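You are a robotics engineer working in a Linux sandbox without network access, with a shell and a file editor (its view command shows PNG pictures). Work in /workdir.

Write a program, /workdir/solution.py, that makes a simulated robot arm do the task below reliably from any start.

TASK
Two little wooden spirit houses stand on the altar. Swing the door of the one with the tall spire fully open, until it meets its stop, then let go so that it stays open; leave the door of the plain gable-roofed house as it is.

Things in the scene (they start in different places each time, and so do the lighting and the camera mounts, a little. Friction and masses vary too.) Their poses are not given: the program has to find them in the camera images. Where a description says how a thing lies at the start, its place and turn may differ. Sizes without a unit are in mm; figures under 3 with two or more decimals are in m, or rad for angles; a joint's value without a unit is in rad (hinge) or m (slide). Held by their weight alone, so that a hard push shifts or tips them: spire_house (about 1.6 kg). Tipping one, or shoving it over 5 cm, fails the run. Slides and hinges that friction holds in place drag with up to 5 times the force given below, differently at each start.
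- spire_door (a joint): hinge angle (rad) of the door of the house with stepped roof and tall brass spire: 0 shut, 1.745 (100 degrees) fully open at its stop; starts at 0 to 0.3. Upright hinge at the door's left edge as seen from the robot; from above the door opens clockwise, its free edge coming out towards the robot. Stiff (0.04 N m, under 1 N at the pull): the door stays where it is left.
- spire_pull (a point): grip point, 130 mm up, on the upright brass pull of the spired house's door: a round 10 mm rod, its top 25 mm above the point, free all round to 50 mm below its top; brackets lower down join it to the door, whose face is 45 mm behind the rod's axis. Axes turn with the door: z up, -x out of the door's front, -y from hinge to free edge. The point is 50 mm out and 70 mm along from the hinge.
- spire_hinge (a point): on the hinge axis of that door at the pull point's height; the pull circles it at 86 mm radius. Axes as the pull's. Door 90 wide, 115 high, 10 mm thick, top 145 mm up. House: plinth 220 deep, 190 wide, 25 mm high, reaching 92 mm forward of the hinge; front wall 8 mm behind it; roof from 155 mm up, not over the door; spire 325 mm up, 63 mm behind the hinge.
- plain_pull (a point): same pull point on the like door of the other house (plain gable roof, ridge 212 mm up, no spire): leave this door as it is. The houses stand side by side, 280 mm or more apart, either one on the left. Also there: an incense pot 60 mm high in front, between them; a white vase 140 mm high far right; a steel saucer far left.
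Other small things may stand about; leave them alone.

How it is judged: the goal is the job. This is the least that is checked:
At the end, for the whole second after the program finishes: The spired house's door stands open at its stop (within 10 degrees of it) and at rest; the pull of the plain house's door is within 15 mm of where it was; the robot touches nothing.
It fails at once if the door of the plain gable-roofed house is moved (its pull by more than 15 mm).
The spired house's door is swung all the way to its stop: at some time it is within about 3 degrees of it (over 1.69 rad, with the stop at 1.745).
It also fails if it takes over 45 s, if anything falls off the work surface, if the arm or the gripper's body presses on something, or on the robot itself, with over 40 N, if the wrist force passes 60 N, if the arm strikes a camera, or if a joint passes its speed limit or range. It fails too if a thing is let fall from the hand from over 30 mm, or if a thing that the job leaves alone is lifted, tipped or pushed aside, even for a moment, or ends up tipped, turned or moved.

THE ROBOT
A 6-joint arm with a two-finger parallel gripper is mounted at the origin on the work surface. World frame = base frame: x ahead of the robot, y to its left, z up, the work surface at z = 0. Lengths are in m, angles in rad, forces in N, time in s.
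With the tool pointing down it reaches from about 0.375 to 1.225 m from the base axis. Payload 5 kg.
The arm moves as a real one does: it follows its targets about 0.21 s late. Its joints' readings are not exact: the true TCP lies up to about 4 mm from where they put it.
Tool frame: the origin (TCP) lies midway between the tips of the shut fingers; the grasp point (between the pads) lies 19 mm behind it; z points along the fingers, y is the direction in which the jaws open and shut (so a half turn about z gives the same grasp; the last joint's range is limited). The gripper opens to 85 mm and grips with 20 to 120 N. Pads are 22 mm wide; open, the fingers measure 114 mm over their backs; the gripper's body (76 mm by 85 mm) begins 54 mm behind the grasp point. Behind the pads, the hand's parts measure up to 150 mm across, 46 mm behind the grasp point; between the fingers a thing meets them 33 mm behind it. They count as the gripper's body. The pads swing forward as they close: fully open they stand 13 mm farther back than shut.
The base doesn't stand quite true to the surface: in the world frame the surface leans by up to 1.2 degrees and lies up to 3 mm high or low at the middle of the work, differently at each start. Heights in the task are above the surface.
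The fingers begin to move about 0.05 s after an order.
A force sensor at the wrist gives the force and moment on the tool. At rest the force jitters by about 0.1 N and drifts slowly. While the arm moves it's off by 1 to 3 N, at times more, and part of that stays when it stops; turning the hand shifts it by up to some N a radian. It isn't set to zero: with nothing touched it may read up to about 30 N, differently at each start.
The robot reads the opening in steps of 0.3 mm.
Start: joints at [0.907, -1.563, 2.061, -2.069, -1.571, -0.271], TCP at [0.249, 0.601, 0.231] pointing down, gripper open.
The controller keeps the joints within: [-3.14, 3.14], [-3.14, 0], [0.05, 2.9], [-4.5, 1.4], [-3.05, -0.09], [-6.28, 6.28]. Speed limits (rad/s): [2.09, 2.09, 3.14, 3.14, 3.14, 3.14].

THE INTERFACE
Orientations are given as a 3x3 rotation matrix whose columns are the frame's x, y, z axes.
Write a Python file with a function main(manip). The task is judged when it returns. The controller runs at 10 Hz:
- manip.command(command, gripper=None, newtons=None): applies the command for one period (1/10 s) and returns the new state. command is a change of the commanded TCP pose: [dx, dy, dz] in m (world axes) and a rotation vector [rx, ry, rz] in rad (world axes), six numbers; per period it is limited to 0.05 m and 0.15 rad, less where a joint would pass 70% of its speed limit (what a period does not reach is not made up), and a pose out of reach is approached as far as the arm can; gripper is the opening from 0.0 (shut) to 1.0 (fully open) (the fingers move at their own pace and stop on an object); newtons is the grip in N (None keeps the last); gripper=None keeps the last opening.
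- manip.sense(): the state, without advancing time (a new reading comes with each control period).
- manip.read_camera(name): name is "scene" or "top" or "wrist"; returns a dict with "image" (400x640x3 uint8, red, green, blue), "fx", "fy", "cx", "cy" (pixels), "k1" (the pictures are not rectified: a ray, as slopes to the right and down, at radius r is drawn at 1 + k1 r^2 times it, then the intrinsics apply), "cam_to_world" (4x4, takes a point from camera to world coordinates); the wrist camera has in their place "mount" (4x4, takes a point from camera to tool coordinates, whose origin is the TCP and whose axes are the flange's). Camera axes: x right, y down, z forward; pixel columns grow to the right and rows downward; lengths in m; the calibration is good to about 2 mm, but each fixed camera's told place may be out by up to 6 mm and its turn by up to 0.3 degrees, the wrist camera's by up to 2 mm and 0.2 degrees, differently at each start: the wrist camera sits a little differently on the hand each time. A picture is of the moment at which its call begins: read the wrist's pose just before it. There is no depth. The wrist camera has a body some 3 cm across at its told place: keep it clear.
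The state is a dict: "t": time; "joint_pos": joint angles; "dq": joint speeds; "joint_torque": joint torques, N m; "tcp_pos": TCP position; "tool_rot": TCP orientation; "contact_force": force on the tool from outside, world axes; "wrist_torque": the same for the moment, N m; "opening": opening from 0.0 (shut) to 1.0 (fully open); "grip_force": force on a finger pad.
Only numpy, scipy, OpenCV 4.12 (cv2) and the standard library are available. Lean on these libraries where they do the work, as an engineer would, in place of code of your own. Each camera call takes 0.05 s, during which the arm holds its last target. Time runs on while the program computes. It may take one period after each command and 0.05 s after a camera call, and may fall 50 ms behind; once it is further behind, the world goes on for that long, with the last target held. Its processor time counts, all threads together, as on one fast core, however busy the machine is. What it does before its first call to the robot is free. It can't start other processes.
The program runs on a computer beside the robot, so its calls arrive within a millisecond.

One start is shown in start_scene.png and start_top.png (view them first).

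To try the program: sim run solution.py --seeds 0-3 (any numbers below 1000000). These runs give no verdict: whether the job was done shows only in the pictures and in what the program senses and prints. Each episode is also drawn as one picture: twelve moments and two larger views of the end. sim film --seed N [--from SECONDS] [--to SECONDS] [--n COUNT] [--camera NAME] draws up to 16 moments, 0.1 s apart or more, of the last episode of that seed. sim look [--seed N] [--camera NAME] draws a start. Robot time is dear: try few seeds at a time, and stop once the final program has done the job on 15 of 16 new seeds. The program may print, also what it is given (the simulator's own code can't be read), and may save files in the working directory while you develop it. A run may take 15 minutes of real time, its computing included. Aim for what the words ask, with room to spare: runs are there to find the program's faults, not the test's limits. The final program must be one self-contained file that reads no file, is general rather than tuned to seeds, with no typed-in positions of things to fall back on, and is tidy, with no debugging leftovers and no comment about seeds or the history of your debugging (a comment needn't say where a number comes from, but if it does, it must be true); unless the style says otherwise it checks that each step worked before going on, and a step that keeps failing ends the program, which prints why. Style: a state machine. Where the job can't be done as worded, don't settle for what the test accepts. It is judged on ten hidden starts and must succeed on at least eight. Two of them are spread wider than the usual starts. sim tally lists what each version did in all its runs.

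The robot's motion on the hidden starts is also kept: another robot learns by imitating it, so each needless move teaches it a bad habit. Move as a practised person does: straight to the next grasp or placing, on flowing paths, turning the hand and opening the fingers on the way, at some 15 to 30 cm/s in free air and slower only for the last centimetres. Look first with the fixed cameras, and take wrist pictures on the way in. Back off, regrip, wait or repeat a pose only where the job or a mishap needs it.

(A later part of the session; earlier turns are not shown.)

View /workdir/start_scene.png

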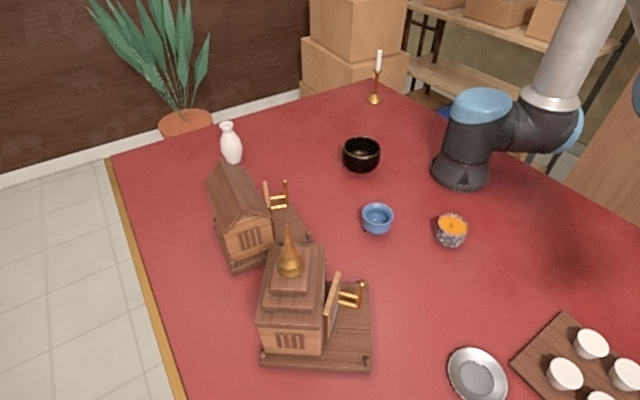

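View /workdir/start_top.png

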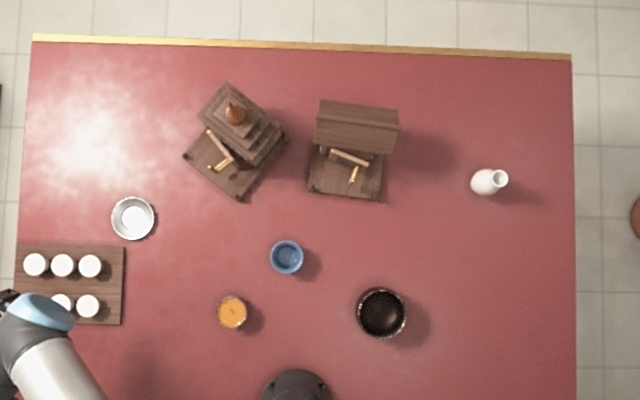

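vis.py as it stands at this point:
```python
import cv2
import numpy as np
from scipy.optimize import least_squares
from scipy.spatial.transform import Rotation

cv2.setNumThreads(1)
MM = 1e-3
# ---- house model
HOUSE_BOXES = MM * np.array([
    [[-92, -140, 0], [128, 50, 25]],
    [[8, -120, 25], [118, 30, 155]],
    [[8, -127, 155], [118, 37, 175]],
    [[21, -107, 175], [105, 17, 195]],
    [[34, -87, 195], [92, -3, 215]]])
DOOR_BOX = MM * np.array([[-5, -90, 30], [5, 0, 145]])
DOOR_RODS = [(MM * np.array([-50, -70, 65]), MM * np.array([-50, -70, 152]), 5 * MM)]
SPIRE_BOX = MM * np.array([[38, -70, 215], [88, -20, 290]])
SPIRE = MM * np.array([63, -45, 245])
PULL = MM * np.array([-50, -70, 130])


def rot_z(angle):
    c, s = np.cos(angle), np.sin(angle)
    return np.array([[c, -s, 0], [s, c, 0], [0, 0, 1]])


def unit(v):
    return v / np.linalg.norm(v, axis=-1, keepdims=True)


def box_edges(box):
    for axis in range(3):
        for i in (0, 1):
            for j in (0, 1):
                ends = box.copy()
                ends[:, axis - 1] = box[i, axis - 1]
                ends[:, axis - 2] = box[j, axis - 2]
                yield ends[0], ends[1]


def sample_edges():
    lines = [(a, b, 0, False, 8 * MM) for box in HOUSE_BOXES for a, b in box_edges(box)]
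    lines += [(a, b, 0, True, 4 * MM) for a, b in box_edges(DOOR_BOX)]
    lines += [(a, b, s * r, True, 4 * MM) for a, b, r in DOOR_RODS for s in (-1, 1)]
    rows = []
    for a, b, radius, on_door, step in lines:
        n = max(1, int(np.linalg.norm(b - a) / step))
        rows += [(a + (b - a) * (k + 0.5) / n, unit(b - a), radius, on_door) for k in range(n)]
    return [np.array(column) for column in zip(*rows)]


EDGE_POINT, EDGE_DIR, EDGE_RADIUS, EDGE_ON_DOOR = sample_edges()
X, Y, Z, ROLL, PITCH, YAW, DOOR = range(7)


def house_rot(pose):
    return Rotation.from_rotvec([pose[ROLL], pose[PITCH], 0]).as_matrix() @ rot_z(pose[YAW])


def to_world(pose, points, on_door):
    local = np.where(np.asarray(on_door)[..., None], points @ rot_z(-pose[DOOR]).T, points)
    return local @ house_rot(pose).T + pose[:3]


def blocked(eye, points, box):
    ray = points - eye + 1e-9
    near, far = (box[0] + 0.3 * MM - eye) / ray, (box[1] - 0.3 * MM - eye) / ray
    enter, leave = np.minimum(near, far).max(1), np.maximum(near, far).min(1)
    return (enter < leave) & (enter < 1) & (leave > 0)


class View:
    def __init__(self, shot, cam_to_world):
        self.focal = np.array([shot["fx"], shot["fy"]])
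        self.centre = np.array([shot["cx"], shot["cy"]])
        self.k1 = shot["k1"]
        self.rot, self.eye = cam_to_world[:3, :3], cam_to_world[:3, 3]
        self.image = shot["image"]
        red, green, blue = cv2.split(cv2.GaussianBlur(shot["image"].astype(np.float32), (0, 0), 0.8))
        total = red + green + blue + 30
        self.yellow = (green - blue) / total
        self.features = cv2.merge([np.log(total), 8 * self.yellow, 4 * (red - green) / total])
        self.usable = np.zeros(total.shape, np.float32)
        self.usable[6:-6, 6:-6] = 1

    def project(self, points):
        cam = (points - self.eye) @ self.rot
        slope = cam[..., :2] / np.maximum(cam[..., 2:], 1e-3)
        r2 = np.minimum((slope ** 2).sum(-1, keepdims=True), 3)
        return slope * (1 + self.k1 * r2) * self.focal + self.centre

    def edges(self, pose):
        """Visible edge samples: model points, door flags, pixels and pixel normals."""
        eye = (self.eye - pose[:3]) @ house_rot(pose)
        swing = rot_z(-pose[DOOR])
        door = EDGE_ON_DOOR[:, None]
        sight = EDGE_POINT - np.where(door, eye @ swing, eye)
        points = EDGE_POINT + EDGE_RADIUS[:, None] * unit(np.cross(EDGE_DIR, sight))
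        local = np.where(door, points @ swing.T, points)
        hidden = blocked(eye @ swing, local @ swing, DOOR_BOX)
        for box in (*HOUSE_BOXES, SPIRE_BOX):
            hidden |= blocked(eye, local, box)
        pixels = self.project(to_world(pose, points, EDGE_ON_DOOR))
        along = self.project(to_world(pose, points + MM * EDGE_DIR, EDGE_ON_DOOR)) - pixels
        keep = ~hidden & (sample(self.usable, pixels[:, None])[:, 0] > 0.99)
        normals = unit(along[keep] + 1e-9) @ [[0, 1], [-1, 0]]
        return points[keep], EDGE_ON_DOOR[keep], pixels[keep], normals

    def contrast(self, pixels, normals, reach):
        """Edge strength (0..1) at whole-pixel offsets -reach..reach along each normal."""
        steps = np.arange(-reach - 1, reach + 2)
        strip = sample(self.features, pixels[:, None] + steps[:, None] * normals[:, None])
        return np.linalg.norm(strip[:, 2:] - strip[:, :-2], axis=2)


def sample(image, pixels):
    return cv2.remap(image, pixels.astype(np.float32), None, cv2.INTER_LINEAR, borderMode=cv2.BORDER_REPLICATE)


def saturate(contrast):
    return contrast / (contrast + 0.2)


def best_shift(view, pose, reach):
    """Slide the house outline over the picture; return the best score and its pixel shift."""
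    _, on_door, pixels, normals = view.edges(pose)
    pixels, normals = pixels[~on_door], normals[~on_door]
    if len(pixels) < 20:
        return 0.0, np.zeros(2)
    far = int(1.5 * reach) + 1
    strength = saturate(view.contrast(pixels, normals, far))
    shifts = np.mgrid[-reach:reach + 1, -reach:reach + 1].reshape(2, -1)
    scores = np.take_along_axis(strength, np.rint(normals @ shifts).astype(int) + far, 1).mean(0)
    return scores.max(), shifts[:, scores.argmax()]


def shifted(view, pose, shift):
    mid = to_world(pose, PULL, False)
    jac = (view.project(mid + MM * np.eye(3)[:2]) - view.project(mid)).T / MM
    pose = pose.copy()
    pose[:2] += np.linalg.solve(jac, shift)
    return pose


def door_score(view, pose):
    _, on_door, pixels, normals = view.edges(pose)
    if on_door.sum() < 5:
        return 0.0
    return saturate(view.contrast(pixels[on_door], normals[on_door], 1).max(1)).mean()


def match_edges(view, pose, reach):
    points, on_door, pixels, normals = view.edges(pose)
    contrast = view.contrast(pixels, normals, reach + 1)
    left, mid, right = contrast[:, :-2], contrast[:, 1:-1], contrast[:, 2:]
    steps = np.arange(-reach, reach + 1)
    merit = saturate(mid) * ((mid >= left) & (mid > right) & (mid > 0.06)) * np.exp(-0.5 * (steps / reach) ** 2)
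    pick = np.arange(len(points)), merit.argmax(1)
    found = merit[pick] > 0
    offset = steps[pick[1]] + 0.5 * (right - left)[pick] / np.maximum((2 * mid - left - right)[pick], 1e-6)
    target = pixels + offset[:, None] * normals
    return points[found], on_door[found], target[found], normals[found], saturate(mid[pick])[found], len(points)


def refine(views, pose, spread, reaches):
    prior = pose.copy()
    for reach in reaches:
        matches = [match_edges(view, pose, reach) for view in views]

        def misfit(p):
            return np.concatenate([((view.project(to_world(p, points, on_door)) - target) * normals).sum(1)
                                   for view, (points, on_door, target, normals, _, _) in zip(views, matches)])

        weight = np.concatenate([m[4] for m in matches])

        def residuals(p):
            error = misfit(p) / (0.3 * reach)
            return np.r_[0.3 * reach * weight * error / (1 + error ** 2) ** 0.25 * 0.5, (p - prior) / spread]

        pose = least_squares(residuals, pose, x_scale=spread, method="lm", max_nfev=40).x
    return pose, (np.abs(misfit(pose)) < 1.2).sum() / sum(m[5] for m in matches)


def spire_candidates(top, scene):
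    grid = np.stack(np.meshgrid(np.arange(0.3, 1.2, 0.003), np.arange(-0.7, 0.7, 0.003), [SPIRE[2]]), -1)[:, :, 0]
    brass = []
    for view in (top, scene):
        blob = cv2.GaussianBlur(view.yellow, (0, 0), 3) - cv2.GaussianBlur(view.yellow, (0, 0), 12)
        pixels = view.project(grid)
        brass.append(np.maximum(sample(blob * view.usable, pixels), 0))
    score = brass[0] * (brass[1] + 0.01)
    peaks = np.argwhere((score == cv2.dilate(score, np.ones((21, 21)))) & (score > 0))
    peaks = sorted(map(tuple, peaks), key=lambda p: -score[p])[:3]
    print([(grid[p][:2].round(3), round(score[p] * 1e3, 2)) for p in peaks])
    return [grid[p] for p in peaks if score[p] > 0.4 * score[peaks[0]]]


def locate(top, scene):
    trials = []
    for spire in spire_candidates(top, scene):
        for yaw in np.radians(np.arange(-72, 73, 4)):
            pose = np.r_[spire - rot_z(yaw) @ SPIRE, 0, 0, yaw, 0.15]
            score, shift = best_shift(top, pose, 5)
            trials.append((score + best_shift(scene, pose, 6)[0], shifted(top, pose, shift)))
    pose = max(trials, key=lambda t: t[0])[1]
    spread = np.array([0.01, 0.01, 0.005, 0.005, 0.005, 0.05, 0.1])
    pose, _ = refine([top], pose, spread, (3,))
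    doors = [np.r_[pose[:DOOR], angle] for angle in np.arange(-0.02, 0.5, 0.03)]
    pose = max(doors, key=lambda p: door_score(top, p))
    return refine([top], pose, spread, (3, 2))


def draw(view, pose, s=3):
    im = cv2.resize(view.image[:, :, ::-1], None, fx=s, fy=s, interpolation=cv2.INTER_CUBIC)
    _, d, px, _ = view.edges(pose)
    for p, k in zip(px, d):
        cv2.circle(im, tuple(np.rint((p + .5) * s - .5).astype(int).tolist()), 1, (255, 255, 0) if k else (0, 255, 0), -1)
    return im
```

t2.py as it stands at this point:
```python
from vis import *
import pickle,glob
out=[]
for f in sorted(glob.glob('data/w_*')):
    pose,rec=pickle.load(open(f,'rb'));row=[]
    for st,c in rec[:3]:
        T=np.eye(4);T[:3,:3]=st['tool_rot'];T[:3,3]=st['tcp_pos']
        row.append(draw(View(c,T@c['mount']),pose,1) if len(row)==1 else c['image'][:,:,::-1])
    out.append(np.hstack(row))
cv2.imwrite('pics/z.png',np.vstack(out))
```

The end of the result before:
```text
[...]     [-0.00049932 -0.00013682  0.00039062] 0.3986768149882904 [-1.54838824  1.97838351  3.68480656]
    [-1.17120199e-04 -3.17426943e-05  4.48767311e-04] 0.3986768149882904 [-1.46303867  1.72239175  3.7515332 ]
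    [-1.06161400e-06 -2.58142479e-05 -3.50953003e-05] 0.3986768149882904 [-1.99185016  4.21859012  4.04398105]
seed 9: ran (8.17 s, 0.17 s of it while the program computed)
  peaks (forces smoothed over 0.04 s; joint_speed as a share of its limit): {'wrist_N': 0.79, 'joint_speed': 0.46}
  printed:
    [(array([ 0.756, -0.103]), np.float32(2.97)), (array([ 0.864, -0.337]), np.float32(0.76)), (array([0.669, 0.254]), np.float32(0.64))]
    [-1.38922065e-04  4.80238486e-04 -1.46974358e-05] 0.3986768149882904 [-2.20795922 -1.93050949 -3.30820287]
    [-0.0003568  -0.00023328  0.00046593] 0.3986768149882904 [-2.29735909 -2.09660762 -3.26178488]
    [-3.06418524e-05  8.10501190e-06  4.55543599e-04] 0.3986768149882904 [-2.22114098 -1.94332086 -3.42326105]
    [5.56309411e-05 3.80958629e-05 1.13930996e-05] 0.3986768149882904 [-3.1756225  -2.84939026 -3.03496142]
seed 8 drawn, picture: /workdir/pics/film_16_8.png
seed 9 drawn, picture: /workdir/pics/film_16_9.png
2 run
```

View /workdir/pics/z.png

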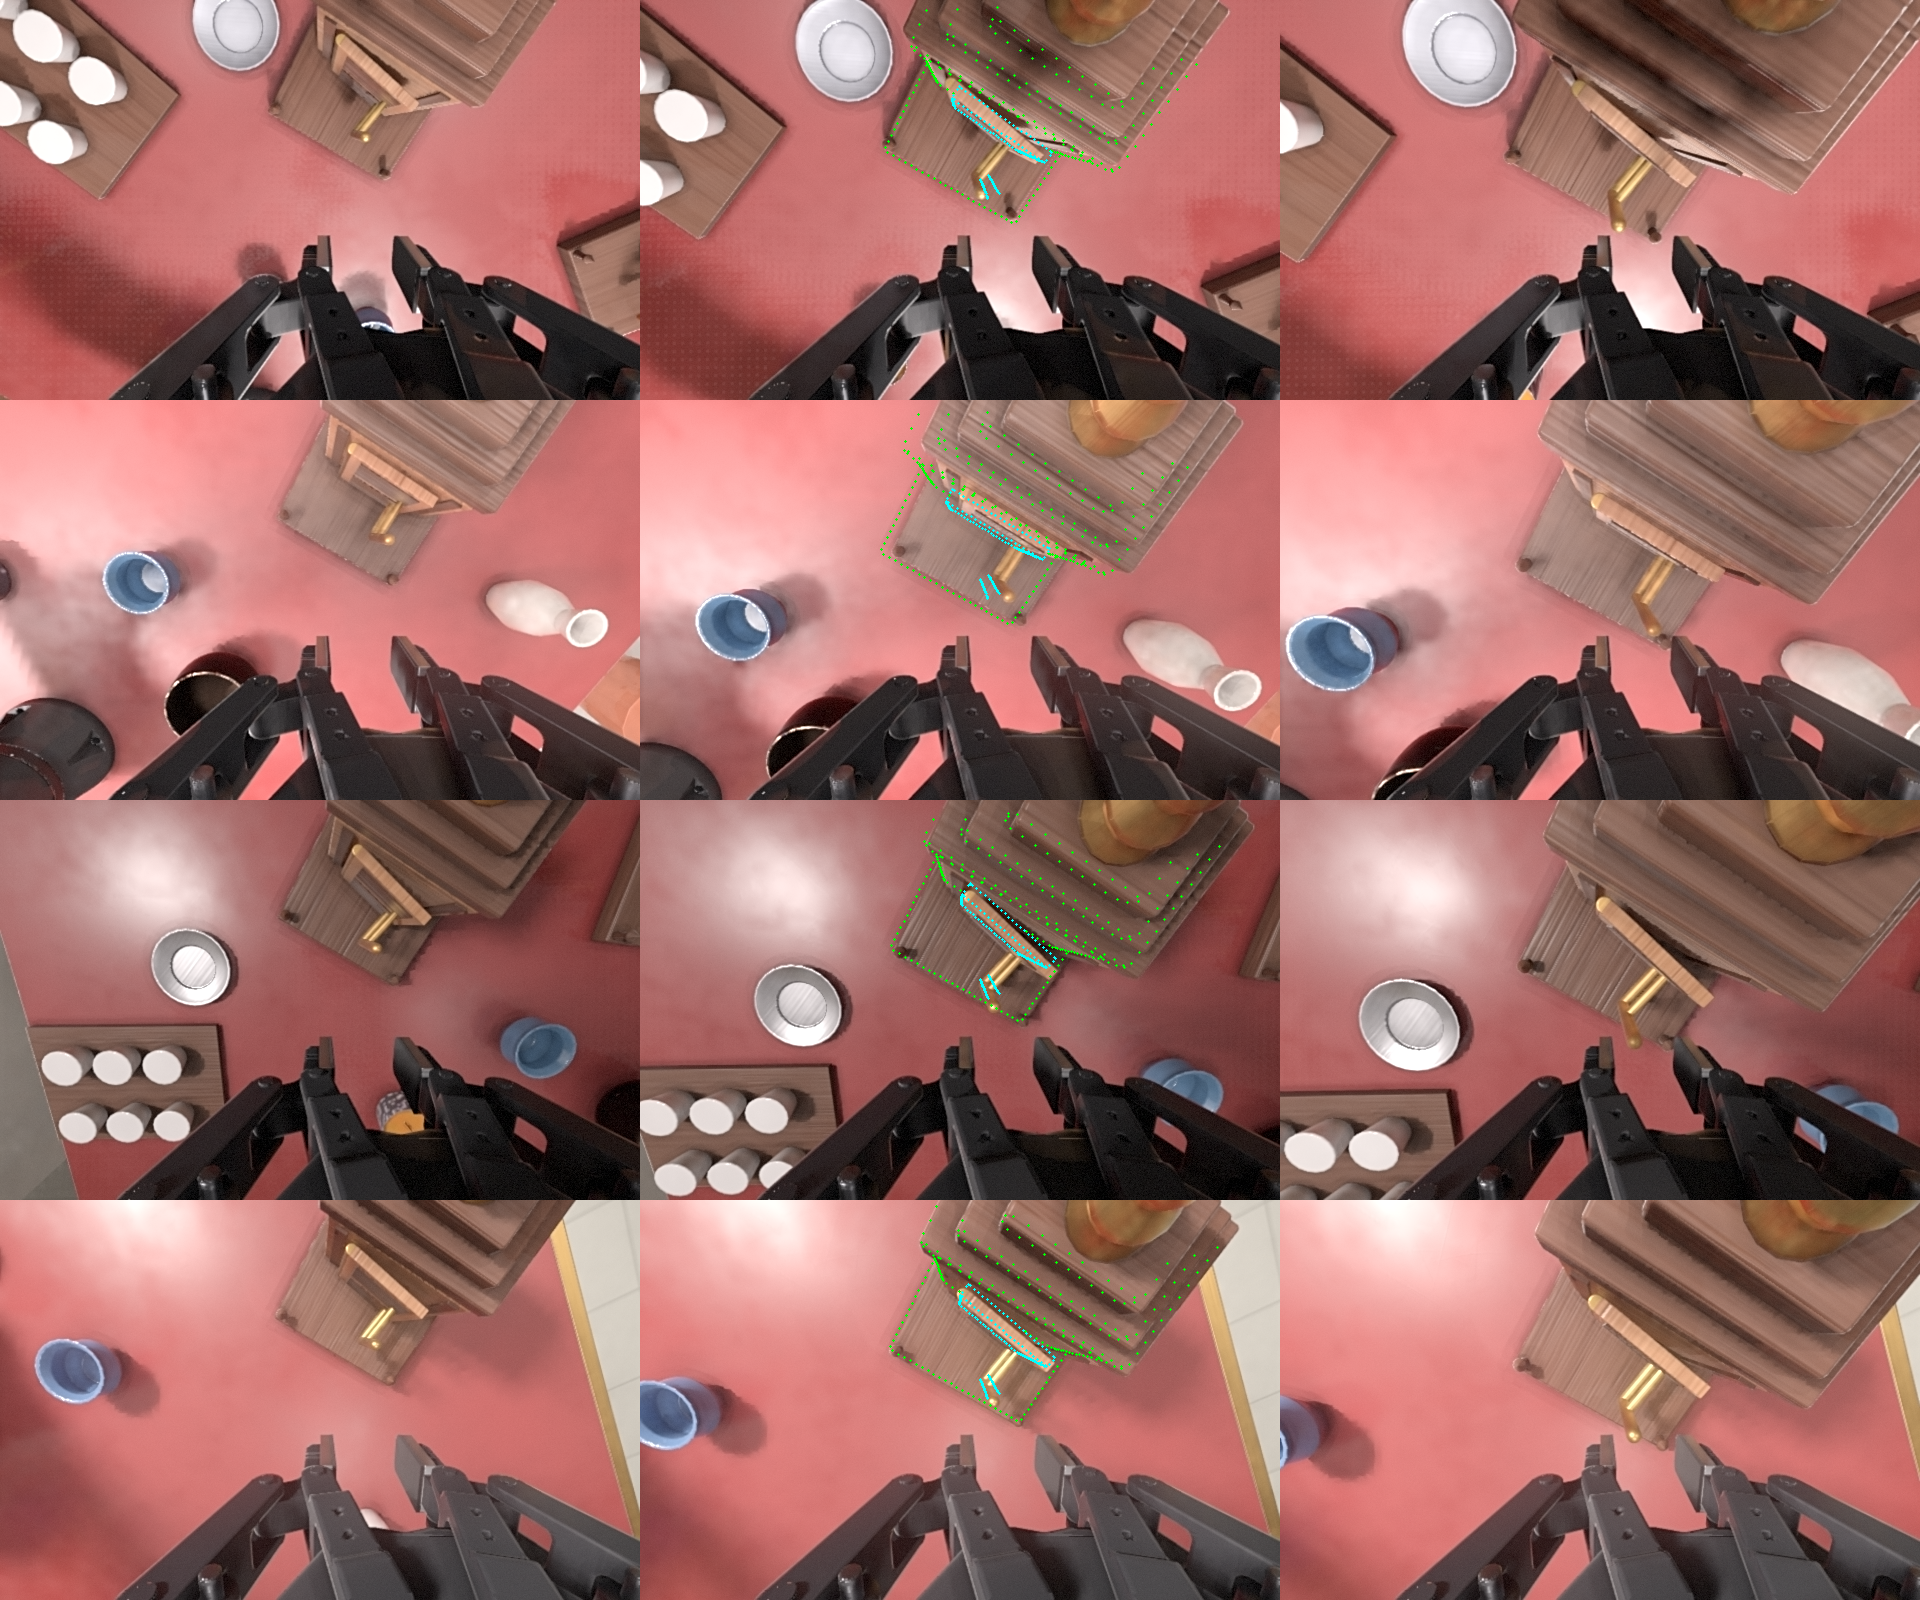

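```bash
cd /workdir; python3 - <<'E'
s=open('vis.py').read()
a=s.index('def best_shift');b=s.index('def door_score')
s=s[:a]+'''def slide(view, pose, span, step):
    """Slide the house over the surface to where its edges fit best; return score and pose."""
    points, on_door, pixels, normals = view.edges(pose)
    points, pixels, normals = points[~on_door], pixels[~on_door], normals[~on_door]
    if len(points) < 20:
        return 0.0, pose
    moved = view.project(to_world(pose, points, False) + MM * np.eye(3)[:2, None]) - pixels
    ticks = np.arange(-span, span + step / 2, step)
    shifts = np.reshape(np.meshgrid(ticks, ticks), (2, -1))
    offsets = np.rint((moved * normals).sum(2).T @ shifts / MM).astype(int).clip(-80, 80)
    reach = np.abs(offsets).max()
    strength = cv2.blur(saturate(view.contrast(pixels, normals, reach)), (3, 1))
    scores = np.take_along_axis(strength, offsets + reach, 1).mean(0)
    return scores.max(), pose + np.r_[shifts[:, scores.argmax()], np.zeros(5)]


'''+s[b:]
s=s.replace('''score, shift = best_shift(top, pose, 5)
            trials.append((score + best_shift(scene, pose, 6)[0], shifted(top, pose, shift)))''','''score, pose = slide(top, pose, 0.012, 0.002)
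            trials.append((score + slide(scene, pose, 0.015, 0.0025)[0], pose))''')
open('vis.py','w').write(s)
E
cat > t2.py <<'E'
from vis import *
import pickle,glob,time
np.set_printoptions(precision=4,suppress=True)
out=[];R=[]
for f in sorted(glob.glob('data/w_*')):
    pose,rec=pickle.load(open(f,'rb'));row=[];print(pose)
    for k,(st,c) in enumerate(rec):
        T=np.eye(4);T[:3,:3]=st['tool_rot'];T[:3,3]=st['tcp_pos']
        t=time.time();v=View(c,T@c['mount']);v.usable[235:]=0
        if k==0:
            _,pose=slide(v,pose,.026,.0013)
            pose = max([np.r_[pose[:DOOR], a] for a in np.arange(-0.02, 0.5, 0.03)], key=lambda p: door_score(v, p))
        pose,q=refine([v],pose,np.array([.005,.005,.005,.01,.01,.03,.05]),(5,3,2))
        print(pose,to_world(pose,PULL,True),round(q,2),round(time.time()-t,3))
        R.append((f,c,T,pose))
        if k in(0,2):row.append(draw(v,pose,2)[:520,380:1280])
    out.append(np.hstack(row))
cv2.imwrite('pics/z.png',np.vstack(out));pickle.dump(R,open('data/R.pkl','wb'))
E
python3 t2.py
```

View /workdir/pics/z.png

```text
[0.5664 0.3215 0.0009 0.0007 0.0003 0.2154 0.0592]
[0.5679 0.3266 0.0012 0.0004 0.0031 0.2042 0.1354] [0.5232 0.2533 0.1313] 0.69 0.061
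[0.5675 0.3266 0.002  0.0015 0.0043 0.2088 0.141 ] [0.5229 0.2532 0.1321] 0.7 0.032
[0.5679 0.3269 0.0021 0.0007 0.004  0.2091 0.1425] [0.5232 0.2536 0.1322] 0.71 0.03
[ 0.5679  0.327   0.0009 -0.0026  0.0025  0.2059  0.1416] [0.5228 0.2542 0.1312] 0.75 0.032
[ 0.607  -0.206   0.0008 -0.0008 -0.0004 -0.0331 -0.0036]
[ 0.6116 -0.2179  0.0022  0.     -0.0003 -0.0411 -0.0257] [ 0.5605 -0.2871  0.1322] 0.66 0.051
[ 0.6115 -0.2179  0.002   0.0013 -0.0008 -0.0412 -0.0204] [ 0.56   -0.287   0.1319] 0.59 0.027
[ 0.6128 -0.2175  0.0021  0.0005 -0.0088 -0.0387 -0.0239] [ 0.5607 -0.2868  0.1316] 0.6 0.025
[ 0.6153 -0.2166  0.003  -0.0041 -0.0101 -0.049  -0.0208] [ 0.562  -0.2846  0.1327] 0.61 0.032
[ 0.6169  0.272   0.0011  0.0025 -0.0001 -0.5324  0.1603]
[ 0.6117  0.2697  0.005   0.0006  0.0022 -0.5452  0.2098] [0.5277 0.2529 0.1352] 0.67 0.057
[ 0.6114  0.2703  0.004  -0.0007  0.0047 -0.5449  0.185 ] [0.5281 0.2515 0.1344] 0.58 0.029
[ 0.6115  0.2693  0.0042 -0.0021  0.0003 -0.5371  0.1917] [0.5276 0.2506 0.1343] 0.69 0.03
[ 0.6098  0.2705  0.0013  0.0027  0.0038 -0.537   0.1967] [0.5263 0.2516 0.1316] 0.75 0.03
[ 0.6845 -0.1043  0.0005 -0.0009  0.0004  0.5707  0.141 ]
[ 0.683  -0.1088  0.002   0.0016  0.0024  0.5661  0.1425] [ 0.6666 -0.1934  0.1319] 0.76 0.047
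[ 0.6829 -0.108   0.0018  0.0045  0.0013  0.5628  0.1334] [ 0.6667 -0.1931  0.1315] 0.7 0.029
[ 0.6842 -0.1067  0.0016  0.0065 -0.0096  0.5593  0.1317] [ 0.6665 -0.192   0.1309] 0.75 0.033
[ 0.6834 -0.1072  0.0037  0.0041 -0.0092  0.5664  0.1404] [ 0.6656 -0.1922  0.1332] 0.55 0.032
```

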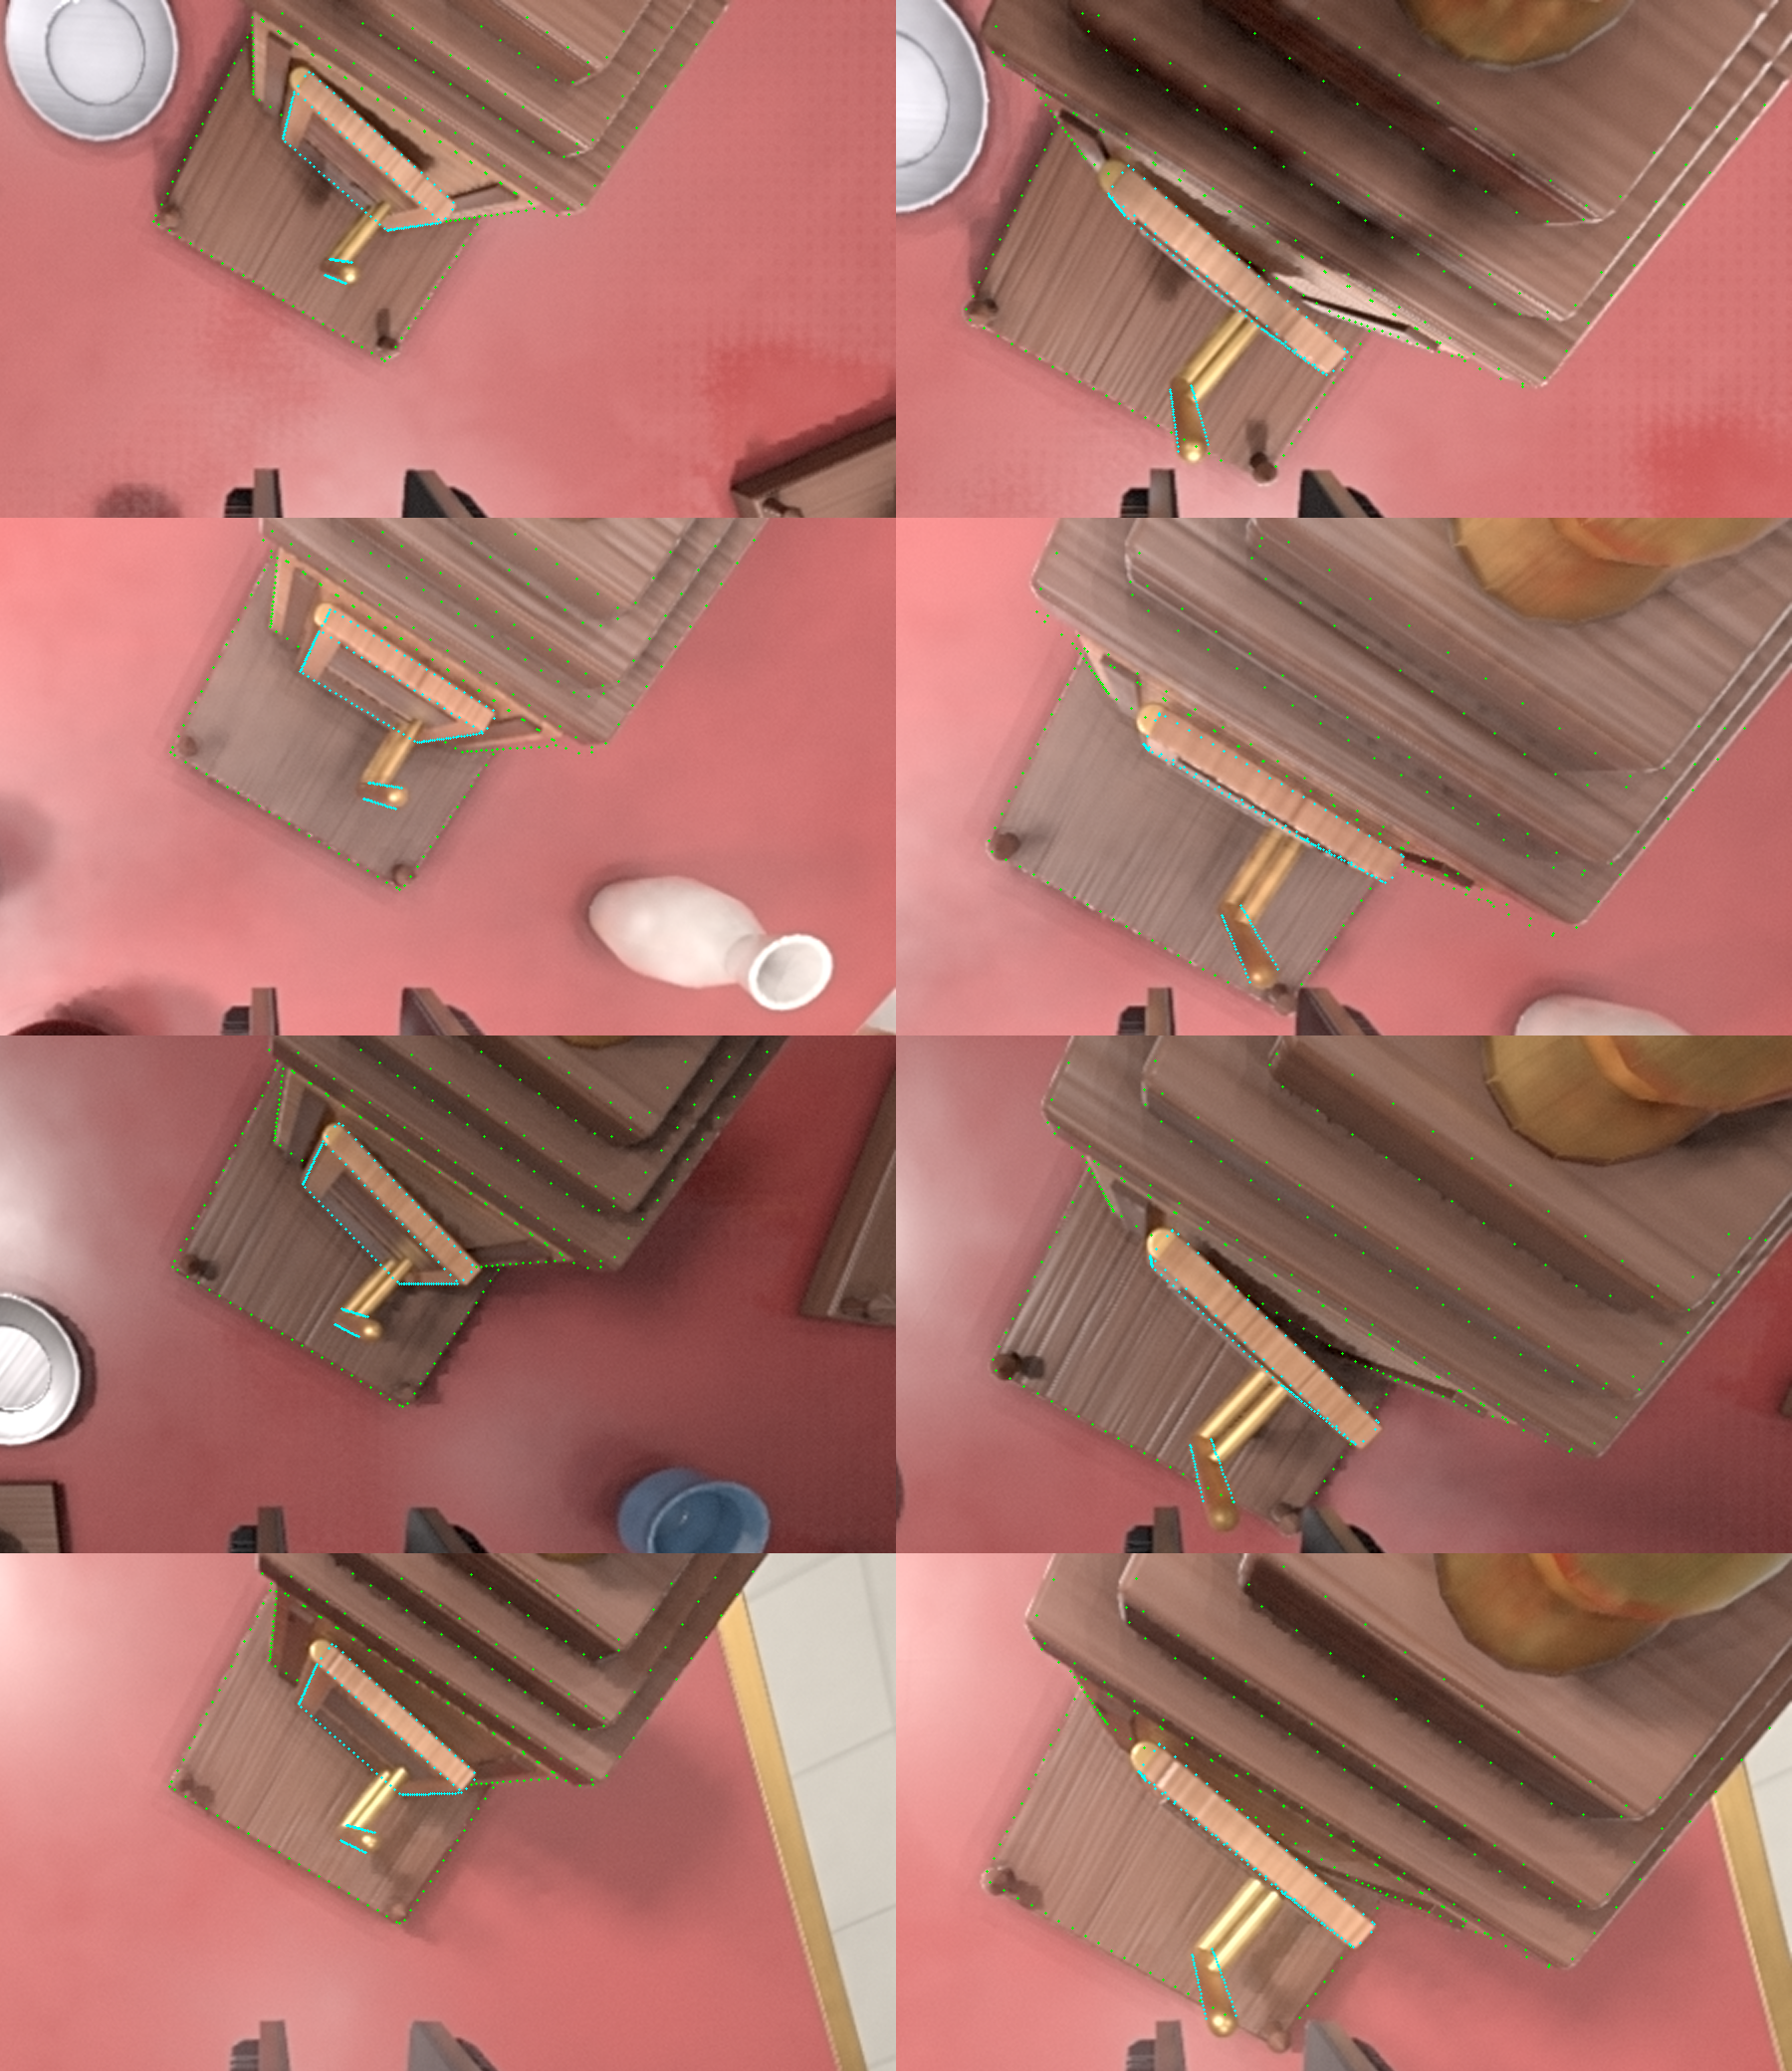

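```bash
cd /workdir; cat > cal.py <<'E'
import vis,pickle
from vis import *
from scipy.sparse import lil_matrix
np.set_printoptions(precision=4,suppress=True,linewidth=150)
names='cy bw bb t1f t1b t1w t1z t2f t2b t2w t2z t3f t3b t3w t3z dy1 dfront dback rx ry b1 b2 br plf plw'.split()
d0=np.array([-45,75,118,8,118,82,175,21,105,62,195,34,92,42,215,-90,-5,5,-50,-70,100,65,4,-92,95.])
sd=np.array([3]*15+[2,.01,1,.01,.01,6,6,1,.01,.01])
def lines(d):
    cy,bw,bb,t1f,t1b,t1w,t1z,t2f,t2b,t2w,t2z,t3f,t3b,t3w,t3z,dy1,df,db,rx,ry,b1,b2,br,plf,plw=d
    H=MM*np.array([[[plf,cy-plw,0],[128,cy+plw,25]],[[8,cy-bw,25],[bb,cy+bw,155]],[[t1f,cy-t1w,155],[t1b,cy+t1w,t1z]],[[t2f,cy-t2w,t1z],[t2b,cy+t2w,t2z]],[[t3f,cy-t3w,t2z],[t3b,cy+t3w,t3z]]])
    D=MM*np.array([[df,dy1,30],[db,0,145]])
    Rr=[(MM*np.array([rx,ry,65]),MM*np.array([rx,ry,150]),5*MM),(MM*np.array([-44,ry,b1]),MM*np.array([-8,ry,b1]),br*MM),(MM*np.array([-44,ry,b2]),MM*np.array([-8,ry,b2]),br*MM)]
    L=[(a,b,0,False,6*MM) for box in H for a,b in box_edges(box)]+[(a,b,0,True,4*MM) for a,b in box_edges(D)]+[(a,b,s*r,True,4*MM) for a,b,r in Rr for s in(-1,1)]
    return H,D,L
N=[max(1,int(np.linalg.norm(b-a)/s)) for a,b,_,_,s in lines(d0)[2]]
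def pts(d):
    L=lines(d)[2]
    return [np.array(c) for c in zip(*[(a+(b-a)*(k+.5)/n,unit(b-a),r,o) for (a,b,r,o,_),n in zip(L,N) for k in range(n)])]
P0=pts(d0);JP=np.array([(pts(d0+e)[0]-P0[0]) for e in np.eye(len(d0))]);JR=np.array([(pts(d0+e)[2]-P0[2]) for e in np.eye(len(d0))])
def setm(d):
    vis.HOUSE_BOXES,vis.DOOR_BOX,_=lines(d);vis.EDGE_POINT,vis.EDGE_DIR,vis.EDGE_RADIUS,vis.EDGE_ON_DOOR=pts(d)
R=pickle.load(open('data/R.pkl','rb'))
V=[];G=[];poses=[]
for k,(f,c,T,p) in enumerate(R):
    v=View(c,T@c['mount']);v.usable[233:]=0
    if k%4!=3: V.append(v);G.append(k//4)
    if k%4==1:poses.append(p)
for i in range(12):
    dd=pickle.load(open(f'data/d{i}.pkl','rb'));t,s=[View(dd[n],dd[n]['cam_to_world']) for n in('top','scene')]
    p,_=locate(t,s);V.append(t);G.append(len(poses));poses.append(p)
    p=slide(s,p,.02,.002)[1];p,_=refine([s],p,np.array([.01,.01,.005,.005,.005,.02,.03]),(3,2));V.append(s);G.append(len(poses));poses.append(p)
poses=np.array(poses);pp=poses.copy();pp[:,3:5]=0;d=d0.copy()
for it,reach in enumerate((6,6,5,4,3,3,2,2)):
    setm(d);M=[]
    for v,g in zip(V,G):
        m=match_edges(v,poses[g],reach if g<4 else 2)
        from scipy.spatial import cKDTree
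        idx=cKDTree(vis.EDGE_POINT).query(m[0])[1]
        M.append((idx,m))
    dc=d.copy()
    def res(x):
        dd=x[:len(d)];ps=x[len(d):].reshape(-1,7);dp=np.tensordot(dd-dc,JP,1);o=[]
        for v,g,(idx,m) in zip(V,G,M):
            e=((v.project(to_world(ps[g],m[0]+dp[idx],m[1]))-m[2])*m[3]).sum(1)/(.3*reach)
            o.append(.3*reach*m[4]*e/(1+e*e)**.25)
        return np.concatenate(o+[(dd-d0)/sd,((ps-pp)/[.01,.01,.005,.01,.01,.05,.1]).ravel()])
    x=least_squares(res,np.r_[d,poses.ravel()],x_scale=np.r_[sd,np.tile([.001]*3+[.01]*4,len(poses))],max_nfev=8).x
    d=x[:len(d)];poses=x[len(d):].reshape(-1,7)
    print(' '.join(f'{n}={v:.1f}' for n,v in zip(names,d)))
setm(d);print(poses[:4])
cv2.imwrite('pics/z.png',np.vstack([np.hstack([draw(V[3*g+k],poses[g],2)[:500,380:1280] for k in(1,2)]) for g in range(4)]))
E
python3 cal.py | grep -v array
```

View /workdir/pics/z.png

```text
cy=-45.7 bw=74.5 bb=118.3 t1f=8.0 t1b=118.5 t1w=83.3 t1z=174.0 t2f=21.1 t2b=105.9 t2w=63.5 t2z=193.5 t3f=34.3 t3b=93.5 t3w=43.4 t3z=213.0 dy1=-90.9 dfront=-5.0 dback=5.3 rx=-50.0 ry=-70.0 b1=101.9 b2=67.1 br=4.0 plf=-92.0 plw=95.0
cy=-46.0 bw=74.3 bb=118.5 t1f=7.8 t1b=118.6 t1w=83.8 t1z=173.7 t2f=21.0 t2b=106.2 t2w=63.9 t2z=193.5 t3f=34.1 t3b=93.8 t3w=43.6 t3z=212.2 dy1=-91.3 dfront=-5.0 dback=5.3 rx=-50.0 ry=-70.0 b1=103.0 b2=68.3 br=4.0 plf=-92.0 plw=95.0
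cy=-46.2 bw=74.4 bb=118.5 t1f=7.7 t1b=118.5 t1w=84.1 t1z=173.7 t2f=20.8 t2b=106.2 t2w=64.2 t2z=193.4 t3f=33.8 t3b=93.7 t3w=43.8 t3z=212.0 dy1=-91.3 dfront=-5.0 dback=5.3 rx=-50.0 ry=-70.0 b1=103.0 b2=68.5 br=4.0 plf=-92.0 plw=95.0
cy=-46.1 bw=74.5 bb=118.4 t1f=7.8 t1b=118.5 t1w=84.2 t1z=173.5 t2f=20.6 t2b=106.2 t2w=64.3 t2z=193.3 t3f=33.6 t3b=93.7 t3w=44.0 t3z=212.1 dy1=-91.1 dfront=-5.0 dback=5.3 rx=-50.0 ry=-70.0 b1=103.0 b2=68.1 br=4.0 plf=-92.0 plw=95.0
cy=-46.0 bw=74.7 bb=118.5 t1f=8.0 t1b=118.5 t1w=84.3 t1z=173.3 t2f=20.6 t2b=106.3 t2w=64.4 t2z=193.0 t3f=33.6 t3b=93.9 t3w=44.1 t3z=212.1 dy1=-90.7 dfront=-5.0 dback=5.2 rx=-50.0 ry=-70.0 b1=102.5 b2=67.4 br=4.0 plf=-92.0 plw=95.0
cy=-45.9 bw=74.8 bb=118.5 t1f=8.2 t1b=118.6 t1w=84.3 t1z=173.3 t2f=20.7 t2b=106.3 t2w=64.4 t2z=192.8 t3f=33.7 t3b=93.9 t3w=44.1 t3z=212.1 dy1=-90.5 dfront=-5.0 dback=5.2 rx=-50.0 ry=-70.0 b1=102.2 b2=66.9 br=4.0 plf=-92.0 plw=95.0
cy=-45.8 bw=74.9 bb=118.5 t1f=8.4 t1b=118.6 t1w=84.2 t1z=173.1 t2f=20.8 t2b=106.3 t2w=64.4 t2z=192.5 t3f=33.8 t3b=94.0 t3w=44.1 t3z=211.9 dy1=-90.3 dfront=-5.0 dback=5.2 rx=-50.0 ry=-70.0 b1=102.0 b2=66.4 br=4.0 plf=-92.0 plw=95.0
cy=-45.8 bw=75.0 bb=118.5 t1f=8.4 t1b=118.6 t1w=84.2 t1z=173.0 t2f=20.8 t2b=106.3 t2w=64.4 t2z=192.4 t3f=33.8 t3b=94.0 t3w=44.1 t3z=211.8 dy1=-90.3 dfront=-5.0 dback=5.2 rx=-50.0 ry=-70.0 b1=102.1 b2=66.4 br=4.0 plf=-92.0 plw=95.0
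[[ 0.5673  0.3271  0.0015 -0.0026  0.0083  0.2124  0.1476]
 [ 0.6121 -0.217   0.0015  0.0058  0.0031 -0.0293 -0.0022]
 [ 0.6112  0.2705  0.008   0.0162 -0.0076 -0.5295  0.2042]
 [ 0.6821 -0.1079  0.0008  0.0033  0.0072  0.5665  0.1398]]
```

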